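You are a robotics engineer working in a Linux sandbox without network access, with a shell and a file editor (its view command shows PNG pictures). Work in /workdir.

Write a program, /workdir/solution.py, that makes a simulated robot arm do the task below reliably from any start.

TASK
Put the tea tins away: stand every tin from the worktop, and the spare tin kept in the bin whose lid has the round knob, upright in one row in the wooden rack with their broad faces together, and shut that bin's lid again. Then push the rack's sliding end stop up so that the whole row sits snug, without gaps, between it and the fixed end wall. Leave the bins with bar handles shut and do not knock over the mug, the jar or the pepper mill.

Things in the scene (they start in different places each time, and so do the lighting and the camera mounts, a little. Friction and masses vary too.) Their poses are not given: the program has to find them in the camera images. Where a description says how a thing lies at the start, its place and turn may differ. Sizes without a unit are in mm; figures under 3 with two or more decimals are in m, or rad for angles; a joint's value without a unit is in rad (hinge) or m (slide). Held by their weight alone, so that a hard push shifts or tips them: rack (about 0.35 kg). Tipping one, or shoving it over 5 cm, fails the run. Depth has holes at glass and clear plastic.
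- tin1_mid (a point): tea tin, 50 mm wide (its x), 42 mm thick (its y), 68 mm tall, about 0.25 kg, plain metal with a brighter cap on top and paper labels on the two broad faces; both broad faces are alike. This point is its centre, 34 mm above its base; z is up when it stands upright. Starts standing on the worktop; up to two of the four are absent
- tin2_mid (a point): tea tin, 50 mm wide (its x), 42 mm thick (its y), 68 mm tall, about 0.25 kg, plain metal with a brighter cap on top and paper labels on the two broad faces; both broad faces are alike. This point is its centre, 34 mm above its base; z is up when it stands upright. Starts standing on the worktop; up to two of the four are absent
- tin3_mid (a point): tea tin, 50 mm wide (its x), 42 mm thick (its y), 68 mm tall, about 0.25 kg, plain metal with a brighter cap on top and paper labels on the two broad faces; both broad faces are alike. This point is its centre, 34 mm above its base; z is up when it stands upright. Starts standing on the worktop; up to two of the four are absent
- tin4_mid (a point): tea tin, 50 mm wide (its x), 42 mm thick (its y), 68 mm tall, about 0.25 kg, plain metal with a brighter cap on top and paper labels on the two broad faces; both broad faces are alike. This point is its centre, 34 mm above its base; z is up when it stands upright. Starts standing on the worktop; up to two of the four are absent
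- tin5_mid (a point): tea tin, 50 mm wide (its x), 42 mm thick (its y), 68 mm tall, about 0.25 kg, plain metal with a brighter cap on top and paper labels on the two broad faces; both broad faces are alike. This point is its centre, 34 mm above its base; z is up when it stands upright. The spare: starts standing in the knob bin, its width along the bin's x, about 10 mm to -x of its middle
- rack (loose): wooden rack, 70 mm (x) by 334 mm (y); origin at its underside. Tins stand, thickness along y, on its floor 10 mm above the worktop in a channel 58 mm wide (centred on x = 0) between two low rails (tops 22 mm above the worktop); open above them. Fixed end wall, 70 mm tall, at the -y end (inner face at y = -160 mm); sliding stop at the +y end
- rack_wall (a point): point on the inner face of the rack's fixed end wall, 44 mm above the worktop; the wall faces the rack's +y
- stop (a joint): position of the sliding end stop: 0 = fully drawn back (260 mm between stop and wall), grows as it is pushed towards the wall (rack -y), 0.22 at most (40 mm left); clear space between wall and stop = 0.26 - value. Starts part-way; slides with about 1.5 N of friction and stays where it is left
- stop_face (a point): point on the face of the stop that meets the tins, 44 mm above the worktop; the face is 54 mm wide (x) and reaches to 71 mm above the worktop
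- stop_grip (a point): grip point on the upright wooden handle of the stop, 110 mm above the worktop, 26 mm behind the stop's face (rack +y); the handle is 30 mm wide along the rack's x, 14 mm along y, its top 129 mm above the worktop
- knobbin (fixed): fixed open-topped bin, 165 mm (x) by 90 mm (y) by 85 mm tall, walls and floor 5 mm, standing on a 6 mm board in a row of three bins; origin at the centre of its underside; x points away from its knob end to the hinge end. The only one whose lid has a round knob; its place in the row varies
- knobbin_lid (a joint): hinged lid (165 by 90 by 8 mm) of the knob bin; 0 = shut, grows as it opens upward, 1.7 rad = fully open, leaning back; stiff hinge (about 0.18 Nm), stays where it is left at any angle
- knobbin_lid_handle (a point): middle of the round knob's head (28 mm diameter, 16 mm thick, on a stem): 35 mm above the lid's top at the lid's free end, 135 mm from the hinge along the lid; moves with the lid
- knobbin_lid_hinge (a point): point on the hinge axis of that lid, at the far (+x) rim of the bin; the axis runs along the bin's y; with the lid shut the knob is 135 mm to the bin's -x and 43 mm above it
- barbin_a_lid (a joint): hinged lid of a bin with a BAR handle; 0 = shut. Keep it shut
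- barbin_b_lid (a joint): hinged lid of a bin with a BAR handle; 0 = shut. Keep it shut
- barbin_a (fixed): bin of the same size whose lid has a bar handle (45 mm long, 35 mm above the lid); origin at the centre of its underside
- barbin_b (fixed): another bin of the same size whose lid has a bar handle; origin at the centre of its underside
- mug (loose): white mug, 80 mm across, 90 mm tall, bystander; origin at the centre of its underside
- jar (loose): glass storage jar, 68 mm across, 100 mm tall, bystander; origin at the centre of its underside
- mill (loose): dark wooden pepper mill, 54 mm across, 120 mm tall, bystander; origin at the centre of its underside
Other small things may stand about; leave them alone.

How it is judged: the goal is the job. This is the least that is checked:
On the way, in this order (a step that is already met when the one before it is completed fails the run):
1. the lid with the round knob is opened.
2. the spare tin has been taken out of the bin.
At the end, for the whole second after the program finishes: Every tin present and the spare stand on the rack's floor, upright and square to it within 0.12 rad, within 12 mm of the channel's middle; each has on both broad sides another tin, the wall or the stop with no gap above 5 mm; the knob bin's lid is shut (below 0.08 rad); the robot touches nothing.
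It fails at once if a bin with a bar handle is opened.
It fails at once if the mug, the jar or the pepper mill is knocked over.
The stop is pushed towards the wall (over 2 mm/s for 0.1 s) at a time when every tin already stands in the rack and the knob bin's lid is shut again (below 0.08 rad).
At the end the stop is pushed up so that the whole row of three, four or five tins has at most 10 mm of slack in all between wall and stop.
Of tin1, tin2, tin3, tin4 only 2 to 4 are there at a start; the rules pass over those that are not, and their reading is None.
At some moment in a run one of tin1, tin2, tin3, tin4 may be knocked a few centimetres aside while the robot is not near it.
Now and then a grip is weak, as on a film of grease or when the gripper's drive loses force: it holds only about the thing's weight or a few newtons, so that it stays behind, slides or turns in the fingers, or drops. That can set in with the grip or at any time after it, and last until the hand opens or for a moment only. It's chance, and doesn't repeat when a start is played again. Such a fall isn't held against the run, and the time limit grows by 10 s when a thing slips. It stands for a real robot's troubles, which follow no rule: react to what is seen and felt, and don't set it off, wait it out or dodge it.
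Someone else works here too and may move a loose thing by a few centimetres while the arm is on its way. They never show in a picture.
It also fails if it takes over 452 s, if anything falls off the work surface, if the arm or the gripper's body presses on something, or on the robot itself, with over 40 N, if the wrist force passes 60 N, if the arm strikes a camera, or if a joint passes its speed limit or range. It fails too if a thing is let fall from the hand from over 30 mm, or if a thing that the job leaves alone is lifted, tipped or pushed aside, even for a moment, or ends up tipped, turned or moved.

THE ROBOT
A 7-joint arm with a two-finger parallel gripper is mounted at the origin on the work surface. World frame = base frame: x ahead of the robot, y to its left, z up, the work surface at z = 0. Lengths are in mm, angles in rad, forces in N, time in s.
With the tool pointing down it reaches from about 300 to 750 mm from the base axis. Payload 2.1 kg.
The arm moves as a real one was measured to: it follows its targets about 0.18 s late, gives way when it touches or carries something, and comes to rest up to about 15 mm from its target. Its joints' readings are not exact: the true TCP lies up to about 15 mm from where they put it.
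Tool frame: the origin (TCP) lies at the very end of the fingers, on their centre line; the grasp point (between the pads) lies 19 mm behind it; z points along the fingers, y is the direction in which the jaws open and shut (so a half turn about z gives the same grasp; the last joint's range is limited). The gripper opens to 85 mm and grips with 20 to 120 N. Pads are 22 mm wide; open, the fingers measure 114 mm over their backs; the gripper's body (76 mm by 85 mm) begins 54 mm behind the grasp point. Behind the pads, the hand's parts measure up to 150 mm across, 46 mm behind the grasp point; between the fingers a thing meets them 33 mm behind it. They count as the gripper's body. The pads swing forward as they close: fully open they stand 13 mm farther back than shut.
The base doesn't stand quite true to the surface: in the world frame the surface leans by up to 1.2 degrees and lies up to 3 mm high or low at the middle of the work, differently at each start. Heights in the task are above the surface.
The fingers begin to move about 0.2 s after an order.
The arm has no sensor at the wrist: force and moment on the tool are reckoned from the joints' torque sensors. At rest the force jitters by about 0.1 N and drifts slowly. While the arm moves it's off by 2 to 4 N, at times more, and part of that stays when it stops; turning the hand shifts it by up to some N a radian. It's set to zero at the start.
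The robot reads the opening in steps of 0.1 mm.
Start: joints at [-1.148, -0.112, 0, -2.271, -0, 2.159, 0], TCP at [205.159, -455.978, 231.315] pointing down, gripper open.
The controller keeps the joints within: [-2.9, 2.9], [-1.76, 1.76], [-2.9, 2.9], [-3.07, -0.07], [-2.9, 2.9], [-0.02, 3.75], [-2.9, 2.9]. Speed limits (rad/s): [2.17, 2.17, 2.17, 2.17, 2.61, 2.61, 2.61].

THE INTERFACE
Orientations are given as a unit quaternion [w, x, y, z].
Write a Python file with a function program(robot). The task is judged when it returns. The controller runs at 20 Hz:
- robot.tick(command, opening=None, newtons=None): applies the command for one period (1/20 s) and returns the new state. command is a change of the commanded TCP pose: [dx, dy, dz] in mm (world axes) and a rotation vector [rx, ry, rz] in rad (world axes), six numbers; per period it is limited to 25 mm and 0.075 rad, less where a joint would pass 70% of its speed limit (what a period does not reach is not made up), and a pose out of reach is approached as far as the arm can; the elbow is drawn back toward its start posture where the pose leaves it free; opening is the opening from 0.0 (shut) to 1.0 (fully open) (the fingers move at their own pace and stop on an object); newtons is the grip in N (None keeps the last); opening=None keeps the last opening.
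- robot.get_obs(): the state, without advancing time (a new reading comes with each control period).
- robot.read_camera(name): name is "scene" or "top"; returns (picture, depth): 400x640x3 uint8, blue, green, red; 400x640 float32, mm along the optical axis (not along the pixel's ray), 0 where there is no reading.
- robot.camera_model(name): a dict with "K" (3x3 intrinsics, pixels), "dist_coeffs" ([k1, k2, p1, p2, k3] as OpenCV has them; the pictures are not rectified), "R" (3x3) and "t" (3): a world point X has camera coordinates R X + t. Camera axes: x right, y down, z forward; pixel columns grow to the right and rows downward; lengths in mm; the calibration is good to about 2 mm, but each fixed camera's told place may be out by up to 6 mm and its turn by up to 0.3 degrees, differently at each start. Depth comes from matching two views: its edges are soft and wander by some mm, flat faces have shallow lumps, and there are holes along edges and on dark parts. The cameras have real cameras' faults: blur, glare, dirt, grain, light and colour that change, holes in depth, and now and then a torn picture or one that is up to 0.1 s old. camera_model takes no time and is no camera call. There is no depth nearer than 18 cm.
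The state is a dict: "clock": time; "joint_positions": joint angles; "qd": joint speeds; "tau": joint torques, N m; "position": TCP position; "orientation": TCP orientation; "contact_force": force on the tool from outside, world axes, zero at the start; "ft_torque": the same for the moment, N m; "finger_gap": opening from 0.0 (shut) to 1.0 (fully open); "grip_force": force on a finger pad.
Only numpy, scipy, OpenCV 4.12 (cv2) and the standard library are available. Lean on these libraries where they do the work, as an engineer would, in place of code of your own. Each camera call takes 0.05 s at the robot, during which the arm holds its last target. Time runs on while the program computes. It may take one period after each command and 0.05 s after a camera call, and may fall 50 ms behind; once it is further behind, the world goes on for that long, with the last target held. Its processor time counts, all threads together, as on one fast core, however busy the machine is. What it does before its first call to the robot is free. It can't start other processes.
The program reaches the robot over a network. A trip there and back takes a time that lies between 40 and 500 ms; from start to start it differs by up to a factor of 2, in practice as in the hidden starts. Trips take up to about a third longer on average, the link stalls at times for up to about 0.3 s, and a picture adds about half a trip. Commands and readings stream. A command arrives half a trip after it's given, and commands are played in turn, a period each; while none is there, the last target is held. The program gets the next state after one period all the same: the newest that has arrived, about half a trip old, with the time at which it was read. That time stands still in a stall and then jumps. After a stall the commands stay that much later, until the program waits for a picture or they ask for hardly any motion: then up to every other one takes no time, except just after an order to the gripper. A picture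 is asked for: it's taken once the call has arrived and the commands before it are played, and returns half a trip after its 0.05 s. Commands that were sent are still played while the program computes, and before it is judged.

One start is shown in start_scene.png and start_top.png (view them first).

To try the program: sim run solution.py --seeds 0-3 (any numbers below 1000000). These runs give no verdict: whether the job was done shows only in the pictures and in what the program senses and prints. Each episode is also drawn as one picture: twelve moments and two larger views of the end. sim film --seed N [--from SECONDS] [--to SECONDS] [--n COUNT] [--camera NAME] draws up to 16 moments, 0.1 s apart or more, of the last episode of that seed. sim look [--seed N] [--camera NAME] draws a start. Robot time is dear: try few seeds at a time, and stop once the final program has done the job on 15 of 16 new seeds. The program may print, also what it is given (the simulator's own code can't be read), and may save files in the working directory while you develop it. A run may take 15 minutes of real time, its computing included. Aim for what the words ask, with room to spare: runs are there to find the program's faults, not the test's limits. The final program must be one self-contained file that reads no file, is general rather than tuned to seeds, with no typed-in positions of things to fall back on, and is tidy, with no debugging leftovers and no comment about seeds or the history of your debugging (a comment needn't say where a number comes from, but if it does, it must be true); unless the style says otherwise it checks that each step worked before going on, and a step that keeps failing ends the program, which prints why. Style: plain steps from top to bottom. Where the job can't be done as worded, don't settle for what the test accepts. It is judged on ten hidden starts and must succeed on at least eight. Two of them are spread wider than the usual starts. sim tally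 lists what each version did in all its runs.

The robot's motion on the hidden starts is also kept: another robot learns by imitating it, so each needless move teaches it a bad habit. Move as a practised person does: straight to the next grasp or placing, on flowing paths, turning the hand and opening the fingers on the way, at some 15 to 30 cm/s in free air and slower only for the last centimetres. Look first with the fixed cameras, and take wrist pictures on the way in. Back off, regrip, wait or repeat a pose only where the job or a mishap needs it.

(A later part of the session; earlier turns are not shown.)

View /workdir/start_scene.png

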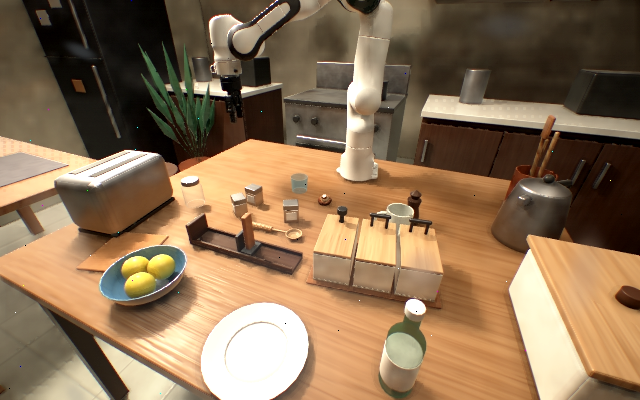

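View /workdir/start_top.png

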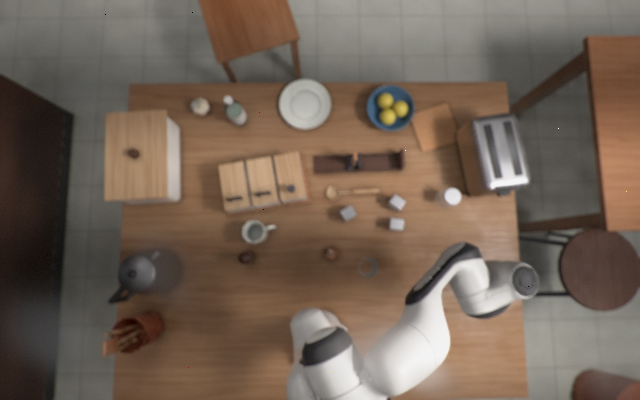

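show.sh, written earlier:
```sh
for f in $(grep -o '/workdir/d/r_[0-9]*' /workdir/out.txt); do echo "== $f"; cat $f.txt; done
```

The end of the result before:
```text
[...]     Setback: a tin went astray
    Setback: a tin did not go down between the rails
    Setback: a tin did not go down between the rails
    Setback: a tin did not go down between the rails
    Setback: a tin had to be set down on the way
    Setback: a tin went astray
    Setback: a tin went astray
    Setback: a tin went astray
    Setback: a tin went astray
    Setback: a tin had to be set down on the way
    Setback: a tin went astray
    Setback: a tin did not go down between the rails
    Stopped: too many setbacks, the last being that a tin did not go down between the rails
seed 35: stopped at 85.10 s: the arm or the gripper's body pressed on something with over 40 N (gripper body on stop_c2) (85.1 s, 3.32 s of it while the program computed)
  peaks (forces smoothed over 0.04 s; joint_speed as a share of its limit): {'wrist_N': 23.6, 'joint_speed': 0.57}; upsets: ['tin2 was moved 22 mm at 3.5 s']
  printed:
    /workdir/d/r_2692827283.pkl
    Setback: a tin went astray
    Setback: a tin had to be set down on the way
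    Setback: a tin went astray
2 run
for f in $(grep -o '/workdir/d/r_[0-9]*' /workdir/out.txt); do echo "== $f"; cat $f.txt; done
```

```bash
cd /workdir && sh show.sh | cut -c1-170 | grep -v "see_tin_a"
```

View /workdir/pics/film_52_34.png

```text
== /workdir/d/r_2692822140
  1.2 see_rack True [ 598.7  -150.68    6.89  207.78] cpu 0.02
  1.2 see_hand True [10.04  1.55 -1.63 -0.11 -1.74 -0.25] track [ 0.  0.  0. -0. -0.  0.] cpu 0.02
  1.2 survey None [ 598.7  -150.68    0.07  207.78] [560.44 279.46   0.38] [array([ 313.07, -339.5 ,    2.36,    0.  ,    0.  ,    0.  ]), array([ 417.92, -153.63,    2.2
  1.2 >> swing_lid 1.6
  5.9 see_hand True [-7.58 -2.44 -3.48 -1.22  2.37 -1.34] track [ 0.79  2.55 -3.72  0.35  0.15  0.52] cpu 0.04
  5.9 see_lid None 0.0 cpu 0.00
  7.7 wait_for_grip 26.86 25.5 track [ 2.99 -2.69 -2.01 -0.18 -0.6  -0.24] 
 10.2 settle None track [ 0.11 -6.38  2.72 -0.32 -1.6   0.15] F [ 0.48 -1.52  1.41] 26.86 
 10.5 swing_lid None 1.58 
 10.5 >> pick [434.06  40.71   2.52   0.     0.     0.  ]
 14.6 see_hand True [-6.38  1.91 -1.01  0.34  2.63 -1.87] track [-0.43 -4.1  -1.8   0.72 -1.3   0.04] cpu 0.02
 14.6 see_rack True [ 598.53 -149.63    6.58  206.72] cpu 0.02
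 14.6 see_row True 0.0 0 cpu 0.00
 16.5 wait_for_grip 49.0 62.2 track [ 0.06 -0.18 -2.62  0.42 -0.53  0.07] 
 16.5 pick Grasp(room=np.float64(38.907077488528955), pose=array([434.07,  40.51,  34.  ,  -3.77,   0.  ,   0.  ]), gap=74.0, depth=34, across=50.0) 1.58 
 16.5 >> place 34
 17.9 INJECT slip [ 544.87 -166.01  137.72   -3.32    0.      0.  ]
 19.7 see_hand True [ 3.19  5.72 -4.94  0.74 -0.44 -1.92] track [ 0.81  0.18  2.58  0.23 -0.56  0.23] cpu 0.03
 19.7 see_rack True [ 599.55 -150.53    8.51  207.49] cpu 0.02
 19.7 see_row True 112.2 0 cpu 0.01
 20.0 >> recover [ 551.04 -178.08  140.02   -3.3    -0.02   -0.  ]
 21.3 see_hand True [ 0.74  6.53 -5.88  0.87  1.23 -1.68] track [ 1.07  2.75  0.44  0.17  0.71 -0.43] cpu 0.02
 21.3 see_rack True [ 599.64 -150.33    8.69  206.78] cpu 0.02
 21.3 see_row False 111.72 0 cpu 0.01
 24.6 see_hand True [-6.41 -1.6  -3.74  0.1   3.4  -2.37] track [ 0.11 -1.66 -0.59  1.4  -0.93 -0.8 ] cpu 0.03
 24.6 see_rack True [ 599.43 -150.28    8.47  206.83] cpu 0.02
 24.6 see_row False 113.07 0 cpu 0.01
 25.4 >> find_stray [ 551.04 -178.08  140.02   -3.3    -0.02   -0.  ]
 25.4 find_stray (array([ 623.1 , -219.77,   42.9 ]), array([[-0.35,  0.14, -0.93],
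       [ 0.04,  0.99,  0.13],
       [ 0.94,  0.01, -0.35]])) 1.58 
 25.4 INJECT cap right True
 25.4 >> stand_up [ 623.1  -219.77   42.9 ] [[-0.35  0.14 -0.93]
 [ 0.04  0.99  0.13]
 [ 0.94  0.01 -0.35]] [ 0.93 -0.13  0.35]
 31.1 see_hand True [-1.05  8.56 -1.99  1.36  3.12 -2.62] track [-18.59   7.34  11.24   0.43  -0.59   1.19] cpu 0.02
 33.0 wait_for_grip 40.39 59.73 track [ 2.54  3.58 19.22 -0.42  1.16  4.5 ] 
 38.1 settle None track [ 9.55 -9.07  9.27 -2.22 -4.2   2.89] F [1.14 3.82 2.51] 40.39 
 40.3 >> recover [457.5   76.5   32.    -0.36   0.72  -0.27]
 41.5 see_hand True [-6.02  0.55 -3.37 -0.35  2.62 -2.53] track [10.76 -9.67 15.43 -3.1  -3.6   0.96] cpu 0.02
 41.5 see_rack True [ 599.64 -150.62    8.67  206.63] cpu 0.02
 41.5 see_row True 0.0 0 cpu 0.00
 41.5 recover None 1.58 
 41.5 >> pick [472.46  76.75   1.2    0.     0.     0.  ]
 44.5 see_hand True [-8.19  3.69 -2.02  1.43  3.71 -1.97] track [ 14.74 -13.05  11.45  -1.57  -0.67   3.1 ] cpu 0.02
 44.5 see_rack True [ 599.5  -150.45    8.58  207.07] cpu 0.02
 44.5 see_row True 0.0 0 cpu 0.00
 46.2 wait_for_grip 48.08 62.44 track [15.66 -7.75 11.7  -2.96  2.09  3.06] 
 46.2 pick Grasp(room=np.float64(12.109902395864921), pose=array([472.25,  76.73,  34.  ,  -1.94,   0.  ,   0.  ]), gap=74.0, depth=34, across=50.0) 1.58 
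 46.2 >> place 34
 49.3 see_hand True [-0.01  6.74 -5.2   1.32  1.23 -2.18] track [ 13.02 -10.82   9.78  -2.74   2.8    0.77] cpu 0.02
 49.3 see_rack True [ 599.42 -150.78    8.77  207.54] cpu 0.02
 49.3 see_row True 0.0 0 cpu 0.00
 49.3 see_held_tin [-19.33   1.36  11.97   0.06] cpu 0.01
 51.4 settle None track [14.12 -4.64 15.56 -2.91  4.07  0.29] F [-0.43  1.01  1.29] 48.08 
 53.1 see_hand True [ 2.35  7.32 -2.3   2.2   1.25 -2.69] track [10.42 -7.44 15.67 -2.84  3.37  0.68] cpu 0.02
 53.1 see_rack True [ 600.57 -155.89    7.41  206.1 ] cpu 0.16
 53.1 see_row True 0.0 0 cpu 0.00
 53.1 see_held_tin [-19.59   0.82  12.72  -0.04] cpu 0.01
 54.6 MOVE STOPPED [ 613.16 -314.52   54.41   -3.07   -0.04   -0.  ] [-4.18  5.39 17.38] 48.08073770491803
 55.1 settle None track [14.52 -2.47 62.55 -2.8   3.41 -0.58] F [-6.11  6.68 25.93] 48.08 
 56.8 see_hand True [ 1.19  6.88 -2.92  1.62  1.46 -2.59] track [11.62 -7.8  15.52 -2.96  4.1  -0.1 ] cpu 0.02
 56.8 see_rack True [ 601.11 -157.07    7.74  207.35] cpu 0.02
 56.8 see_row True 0.0 0 cpu 0.00
 56.8 see_held_tin [-19.85  -0.02  12.8   -0.02] cpu 0.01
 58.2 MOVE STOPPED [ 613.44 -316.19   54.18   -3.06   -0.02   -0.  ] [-3.02  4.33 15.87] 48.08073770491803
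 58.6 settle None track [13.95 -3.12 62.02 -2.29  2.91 -0.23] F [-4.77  5.57 24.04] 48.08 
 58.6 place False 1.58 
 58.6 >> set_aside
 61.6 settle None track [11.96 -9.93 15.47 -2.47  2.59  0.87] F [-1.12  1.74  1.12] 48.08 
 61.9 set_aside None 1.58 
 64.5 see_hand True [-2.83  5.95 -2.8   1.4   1.9  -2.72] track [10.57 -6.7  12.8  -2.66  3.9   0.47] cpu 0.02
 64.5 see_rack True [ 601.66 -158.03    9.06  206.65] cpu 0.02
 64.5 see_row True 0.0 0 cpu 0.00
 64.5 >> pick [ 418.79 -154.85    2.2     0.      0.      0.  ]
 66.8 see_hand True [-2.71  6.03 -3.    1.73  2.18 -2.67] track [11.35 -9.61 12.24 -1.83  0.87 -2.56] cpu 0.02
 66.8 see_rack True [ 601.74 -157.75    8.88  206.48] cpu 0.02
 66.8 see_row True 0.0 0 cpu 0.00
 68.8 wait_for_grip 0.21 5.5 track [17.65 -5.29 33.22 -2.28  0.7  -3.72] 
 69.4 >> recover [ 418.57 -154.28    2.21    0.      0.      0.  ]
 71.3 see_hand True [-3.06  5.53 -1.96  1.54  2.25 -2.36] track [10.9  -6.87 13.66 -3.32  1.99 -2.97] cpu 0.02
 71.3 see_rack True [ 601.87 -157.94    8.9   207.01] cpu 0.02
 71.3 see_row True 0.0 0 cpu 0.00
 71.3 recover None 1.58 
 71.3 >> pick [ 443.22 -176.      2.14    0.      0.      0.  ]
 72.8 see_hand True [-2.73  4.86 -2.75  0.98  1.69 -1.61] track [13.2  -9.18  8.17 -2.36  1.35 -2.65] cpu 0.02
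 72.8 see_rack True [ 601.64 -157.8     8.78  206.55] cpu 0.02
 72.8 see_row True 0.0 0 cpu 0.00
 74.8 wait_for_grip 0.31 7.94 track [ 26.82 -14.98  34.13  -2.78   0.24  -6.85] 
 75.4 >> recover [ 443.2  -176.54    2.15    0.      0.      0.  ]
 77.3 see_hand True [-1.01  4.15 -2.28  0.75  1.23 -1.81] track [11.11 -6.07 13.86 -2.16  2.91 -3.73] cpu 0.02
 77.3 see_rack True [ 601.86 -158.27    8.87  206.95] cpu 0.02
 77.3 see_row True 0.0 0 cpu 0.00
 77.3 recover None 1.58 
 77.3 >> pick [ 432.37 -157.26    2.18    0.      0.      0.  ]
 78.9 see_hand True [-3.27  5.94 -1.68  1.76  2.37 -2.07] track [12.73 -7.37 11.   -3.28  2.67 -3.18] cpu 0.02
 78.9 see_rack True [ 601.77 -157.76    8.86  206.46] cpu 0.03
 78.9 see_row True 0.0 0 cpu 0.00
 80.1 wait_for_grip 74.02 32.06 track [11.95 -8.99 24.38 -3.23  2.27 -3.04] 
 80.7 >> recover [ 431.93 -156.48    2.17    0.      0.      0.  ]
 82.6 see_hand True [-3.93  5.79 -2.34  1.64  2.84 -2.13] track [12.83 -1.92 13.73 -2.58  3.03 -3.56] cpu 0.02
 82.6 see_rack True [ 601.74 -158.15    8.8   207.19] cpu 0.02
 82.6 see_row True 0.0 0 cpu 0.00
 82.6 recover None 1.58 
 82.6 >> pick [ 449.78 -173.64    2.05    0.      0.      0.  ]
 84.1 see_hand True [-3.87  6.61 -3.4   1.87  2.08 -1.82] track [14.83 -5.07  8.36 -3.02  2.39 -3.54] cpu 0.02
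 84.1 see_rack True [ 601.73 -157.66    8.99  206.64] cpu 0.02
 84.1 see_row True 0.0 0 cpu 0.00
 86.0 wait_for_grip 0.21 12.87 track [ 27.41 -15.71  33.57  -3.8   -0.29  -7.3 ] 
 86.7 >> recover [ 449.87 -173.68    2.04    0.      0.      0.  ]
 88.5 see_hand True [-2.88  4.75 -2.8   1.06  2.33 -1.9 ] track [11.05 -5.76 13.86 -3.01  2.08 -3.5 ] cpu 0.02
 88.5 see_rack True [ 601.73 -158.43    8.73  207.17] cpu 0.02
 88.5 see_row True 0.0 0 cpu 0.00
 88.5 recover None 1.58 
 88.5 >> pick [ 458.93 -314.23    1.98    0.      0.      0.  ]
 90.5 see_hand True [-0.42  7.36 -3.41  1.74  1.86 -2.06] track [11.8  -9.31  9.59 -2.68  0.95 -2.54] cpu 0.02
 90.5 see_rack True [ 601.79 -158.51    8.84  207.16] cpu 0.02
 90.5 see_row True 0.0 0 cpu 0.00
 92.2 wait_for_grip 48.39 62.12 track [13.99 -7.51 12.19 -2.35  1.08 -3.01] 
 92.2 pick Grasp(room=np.float64(10.7435339828078), pose=array([ 453.58, -316.21,   34.  ,   -4.29,    0.  ,    0.  ]), gap=74.0, depth=34, across=50.0) 1.58 
 94.0 >> set_aside
 97.0 settle None track [12.36 -9.93 14.31 -2.96  3.06  0.46] F [-0.53  1.31  1.07] 48.39 
 97.3 set_aside None 1.58 
 99.8 see_hand True [-3.68  6.88 -3.89  2.13  2.36 -2.27] track [12.68 -5.99 11.4  -2.64  4.05  0.28] cpu 0.02
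 99.8 see_rack True [ 601.66 -158.07    9.    206.83] cpu 0.02
 99.8 see_row True 0.0 0 cpu 0.00
 99.8 >> pick [ 437.88 -152.06    2.2     0.      0.      0.  ]
102.1 see_hand True [-3.86  5.53 -2.3   1.41  2.69 -2.21] track [11.45 -9.66 12.13 -1.76  0.77 -2.54] cpu 0.02
102.1 see_rack True [ 601.86 -158.88    9.01  207.59] cpu 0.02
102.1 see_row True 0.0 0 cpu 0.00
104.0 wait_for_grip 0.21 3.19 track [16.94 -5.94 21.36 -2.06  1.72 -3.93] 
104.6 >> recover [ 437.92 -152.12    2.2     0.      0.      0.  ]
106.4 see_hand True [-3.38  5.69 -3.12  1.67  2.53 -2.53] track [11.71 -4.73 13.8  -2.15  3.2  -3.65] cpu 0.02
106.4 see_rack True [ 601.81 -158.83    8.87  207.41] cpu 0.02
106.4 see_row True 0.0 0 cpu 0.00
106.4 recover None 1.58 
106.4 >> pick [ 436.5  -280.5     0.09    0.      0.      0.  ]
108.8 see_hand True [-0.04  6.66 -2.98  1.55  1.59 -3.13] track [13.33 -7.46 11.2  -3.16  3.91  0.13] cpu 0.02
108.8 see_rack True [ 601.78 -158.4     8.89  206.45] cpu 0.02
108.8 see_row True 0.0 0 cpu 0.00
110.7 wait_for_grip 48.29 62.09 track [13.08 -9.33 13.47 -3.12  3.64  0.24] 
110.7 pick Grasp(room=np.float64(34.023385371645475), pose=array([ 449.3 , -293.41,   34.  ,   -3.03,    0.  ,    0.  ]), gap=74.0, depth=34, across=50.0) 1.58 
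110.7 >> place 34
113.2 see_hand True [-0.49  9.14 -4.86  2.57  1.9  -2.64] track [13.46 -7.83 10.75 -2.75  3.95  0.32] cpu 0.02
113.2 see_rack True [ 601.58 -158.08    8.75  206.93] cpu 0.02
113.2 see_row True 0.0 0 cpu 0.00
113.2 see_held_tin [-8.66 -0.44 13.67  0.07] cpu 0.01
114.6 MOVE STOPPED [ 614.2  -307.09   54.07   -3.05    0.07    0.01] [-4.23  5.33 16.27] 48.28577283372365
115.0 settle None track [12.49 -2.93 61.87 -2.29  2.89  0.1 ] F [-5.81  5.98 22.51] 48.29 
== /workdir/d/r_2692827283
  0.9 see_rack True [ 637.94 -102.33   10.6   210.12] cpu 0.19
  0.9 see_hand True [ 4.15  3.14 -2.47  2.04 -0.21 -0.11] track [ 0.  0.  0. -0. -0. -0.] cpu 0.02
  0.9 survey None [ 637.94 -102.33    0.11  210.12] [536.4  297.4    0.53] [array([ 410.99, -102.  ,    1.7 ,    0.  ,    0.  ,    0.  ]), array([473.49,  59.26,   0.94, 
  0.9 >> swing_lid 1.6
  5.4 see_hand True [-10.63  -3.53  -4.3    0.16   3.5   -1.68] track [ 0.59  2.46 -3.52  0.31  0.26  0.54] cpu 0.03
  5.4 see_lid None 0.0 cpu 0.01
  7.0 wait_for_grip 26.96 25.46 track [ 1.35  0.87 -2.27  0.18 -0.22 -0.08] 
  9.3 settle None track [-2.36 -3.92  2.34 -1.89 -1.18  0.69] F [0.07 1.37 2.37] 26.96 
  9.6 swing_lid None 1.57 
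  9.6 >> pick [ 410.99 -102.      1.7     0.      0.      0.  ]
 13.3 see_hand True [-7.29  2.29 -3.2   0.83  2.95 -1.76] track [ 0.09 -1.84 -1.73  0.15 -0.65  0.18] cpu 0.02
 13.3 see_rack True [ 637.91 -102.08   10.61  209.83] cpu 0.02
 13.3 see_row True 0.0 0 cpu 0.00
 14.9 wait_for_grip 49.52 60.92 track [ 0.38  0.38 -2.34  0.44 -0.74  0.06] 
 14.9 pick Grasp(room=np.float64(22.36464901025253), pose=array([ 410.87, -101.95,   34.  ,   -1.44,    0.  ,    0.  ]), gap=74.0, depth=34, across=50.0) 1.57 
 14.9 >> place 34
 16.5 INJECT slip [ 595.29 -203.2   135.71   -2.66    0.      0.  ]
 17.8 see_hand True [-1.58  3.93 -6.65  1.18  0.52 -2.33] track [-0.15 -0.69  3.12  0.25 -1.23  0.43] cpu 0.03
 17.8 see_rack True [ 635.63 -103.71    9.84  210.59] cpu 0.03
 17.8 see_row True 0.0 0 cpu 0.00
 18.2 >> recover [ 632.34 -223.7   144.61   -2.9    -0.02   -0.  ]
 19.3 see_hand True [-3.34  3.51 -7.24  1.41  1.54 -2.56] track [ 0.5   2.6   0.35 -0.26  0.34 -0.22] cpu 0.02
 19.3 see_rack True [ 635.8  -103.62    9.8   210.53] cpu 0.02
 19.3 see_row True 0.0 0 cpu 0.00
 22.4 see_hand True [-7.51 -3.78 -6.   -0.04  3.08 -2.83] track [ 0.77 -1.24  0.78  1.06 -1.18 -0.86] cpu 0.03
 22.4 see_rack True [ 635.75 -103.2     9.74  210.33] cpu 0.02
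 22.4 see_row True 0.0 0 cpu 0.00
 23.0 >> find_stray [ 632.34 -223.7   144.61   -2.9    -0.02   -0.  ]
 23.0 find_stray (array([ 724.6 , -209.01,   38.38]), array([[-0.97,  0.08, -0.25],
       [-0.08, -1.  , -0.02],
       [-0.25,  0.01,  0.97]])) 1.57 
 23.0 >> pick [ 724.6  -209.01   -3.06    4.38    0.02   -0.25]
 27.5 see_hand True [-5.92  1.51 -8.19  1.43  2.17 -2.28] track [ 1.05 -3.3  -3.77  0.17 -1.67 -0.32] cpu 0.03
 29.0 wait_for_grip 48.39 61.45 track [-0.55  3.48 -1.4   0.35  0.38  0.01] 
 29.0 pick Grasp(room=np.float64(8.822217462877946), pose=array([ 721.38, -209.2 ,   50.97,   -3.06,    0.02,   -0.25]), gap=74.0, depth=21, across=50.0) 1.57 
 29.0 >> place 21
 30.8 see_hand True [-3.08  5.89 -4.38  2.33  1.58 -2.48] track [-2.33  3.96  1.24  1.14  0.06  0.45] cpu 0.04
 30.8 see_rack True [ 635.7  -103.29    9.84  210.3 ] cpu 0.02
 30.8 see_row True 0.0 0 cpu 0.00
 30.8 see_held_tin [ 7.34 -0.21 13.26  0.01] cpu 0.01
 32.5 settle None track [-0.87  1.49  3.32 -0.09  0.37 -0.16] F [-1.11  0.98  2.63] 48.39 
 32.8 place True 1.57 
 32.8 recover None 1.57 
 32.8 >> pick [477.6   37.06   0.93   0.     0.     0.  ]
 35.3 see_hand True [-8.26  0.64 -3.46  1.16  2.62 -2.38] track [-1.33  1.6   1.05  0.33 -0.26 -0.13] cpu 0.03
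 35.3 see_rack True [ 635.64 -103.5     9.93  210.26] cpu 0.02
 35.3 see_row True 41.66 42 cpu 0.01
 36.9 wait_for_grip 48.9 62.22 track [ 0.21  1.   -1.75  0.09  0.33 -0.2 ] 
 36.9 pick Grasp(room=np.float64(36.395421469794925), pose=array([477.61,  37.29,  34.  ,  -2.19,   0.  ,   0.  ]), gap=74.0, depth=34, across=50.0) 1.57 
 38.6 >> set_aside
 41.1 settle None track [-0.87  0.1   0.94  0.49 -0.6   0.08] F [-2.62  1.04  3.2 ] 48.9 
 41.4 set_aside None 1.57 
 43.5 see_hand True [-7.18  2.03 -6.58  1.08  2.34 -2.79] track [ 0.07  1.08 -3.14  0.1   0.37  0.35] cpu 0.02
 43.5 see_rack True [ 635.5  -103.26    9.62  210.24] cpu 0.02
 43.5 see_row True 41.63 42 cpu 0.01
 43.5 >> pick [ 457.5 -112.5    0.1    0.     0.     0. ]
 45.5 see_hand True [-5.45  3.24 -3.72  1.85  2.23 -2.69] track [-1.15  0.24  0.22  0.5  -0.74  0.1 ] cpu 0.02
 45.5 see_rack True [ 635.86 -103.1     9.67  210.  ] cpu 0.02
 45.5 see_row True 41.41 42 cpu 0.01
 47.0 wait_for_grip 48.39 62.1 track [ 0.76 -0.04 -1.32  0.46 -0.45 -0.08] 
 47.0 pick Grasp(room=np.float64(15.40658950805664), pose=array([ 457.75, -111.43,   47.  ,   -3.03,    0.  ,    0.  ]), gap=74.0, depth=21, across=50.0) 1.57 
 47.0 >> place 21
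 49.3 see_hand True [-5.    4.3  -6.48  1.97  1.96 -3.07] track [-1.45 -2.17 -1.9   0.28 -1.36  0.88] cpu 0.02
 49.3 see_rack True [ 635.48 -103.04    9.67  209.96] cpu 0.02
 49.3 see_row True 41.38 42 cpu 0.00
 49.3 see_held_tin [-1.6   0.35 12.   -0.02] cpu 0.00
 51.0 settle None track [-1.02  1.63  1.75 -0.3   0.06  0.17] F [-0.7   2.17  2.72] 48.39 
 51.3 place True 1.57 
 51.8 find_spare None [array([524.94, 293.39,   0.66,  11.  ,   0.  ,   0.  ])] 
 51.8 >> pick [524.94 293.39   0.66  11.     0.     0.  ]
 55.0 see_hand True [-10.16  -0.81  -5.54   0.84   3.35  -2.79] track [-0.82  0.63 -3.6   0.22  0.18  0.26] cpu 0.03
 56.5 wait_for_grip 48.7 61.97 track [ 2.06 -0.25 -1.09  0.24 -0.2  -0.25] 
 56.5 pick Grasp(room=np.float64(11.718387838175751), pose=array([524.94, 293.39,  52.  ,  -2.48,   0.  ,   0.  ]), gap=74.0, depth=27, across=50.0) 1.57 
 56.5 >> place 27
 56.5 INJECT slip [524.94 293.39  52.    -2.48   0.     0.  ]
 58.0 MOVE STOPPED [558.48 164.1  205.32  -2.65   0.     0.  ] [-0.7   1.32  0.85] 0.0
 58.3 >> recover [528.99 291.65 149.91  -2.49  -0.    -0.02]
 59.4 see_hand True [-8.71  3.07 -5.74  1.92  3.11 -2.52] track [-2.31 -2.27  0.89  0.22 -1.15  0.41] cpu 0.02
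 59.4 see_rack True [ 635.79 -103.61    9.88  210.45] cpu 0.02
 59.4 see_row True 83.81 84 cpu 0.01
 61.7 see_hand True [-2.78  5.17 -1.78  1.2   2.01 -2.75] track [-1.32 -0.41 -0.01  0.    0.25 -0.26] cpu 0.02
 61.7 see_rack True [ 635.63 -102.84    9.91  210.22] cpu 0.02
 61.7 see_row True 83.35 84 cpu 0.00
 62.3 recover None 1.57 
 62.3 >> pick [525.24 292.62   0.71  11.     0.     0.  ]
 65.1 see_hand True [-11.27  -1.41  -5.84   0.79   3.8   -2.69] track [ 0.65  1.78 -4.3   0.22  0.31  0.36] cpu 0.02
 66.6 wait_for_grip 49.0 61.14 track [ 0.75 -0.43 -0.86  0.05  0.12 -0.16] 
 66.6 pick Grasp(room=np.float64(10.573426134267566), pose=array([525.24, 292.62,  52.  ,  -2.43,   0.  ,   0.  ]), gap=74.0, depth=27, across=50.0) 1.57 
 66.6 >> place 27
 70.0 see_hand True [-5.88  1.38 -6.66  0.54  2.21 -2.93] track [ 0.11 -2.11 -3.42  0.21 -1.    0.36] cpu 0.02
 70.0 see_rack True [ 635.61 -102.81    9.71  209.8 ] cpu 0.02
 70.0 see_row True 83.37 84 cpu 0.00
 70.0 see_held_tin [-8.99 -0.39  4.61  0.01] cpu 0.01
 71.8 settle None track [0.44 2.65 3.83 0.11 0.12 0.02] F [-3.44  1.35  6.81] 49.0 
 72.0 place True 1.57 
 72.0 >> swing_lid 0.0
 75.5 see_hand True [-10.31   0.81  -6.52   0.98   4.12  -2.59] track [ 0.41 -0.27 -4.06  0.26 -0.8   0.03] cpu 0.02
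 75.5 see_lid None 1.57 cpu 0.01
 77.0 wait_for_grip 26.86 25.85 track [ 1.81  2.28 -0.75 -0.09 -1.04 -1.18] 
 79.5 settle None track [ 2.09  5.63  2.99  0.33  0.32 -1.14] F [0.37 4.79 3.27] 26.86 
 79.7 swing_lid None 0.0 
 82.2 see_hand True [-6.54  0.59 -6.33  0.03  2.16 -3.06] track [-0.44 -0.49 -1.97  0.09 -0.9   0.33] cpu 0.02
 82.2 see_rack True [ 635.74 -103.31    9.68  210.37] cpu 0.02
 82.2 see_row True 130.56 126 cpu 0.01
 82.2 see_lid None 0.0 cpu 0.00
 82.2 >> slide_stop
 83.8 wait_for_grip 28.91 70.29 track [ 0.41  0.01 -1.25  0.33 -0.92 -0.05] 
 83.8 >> stroke 126.0 7.2 22.0
 84.1 INJECT slip [628.75 -31.27  94.     0.1    0.     0.  ]
```

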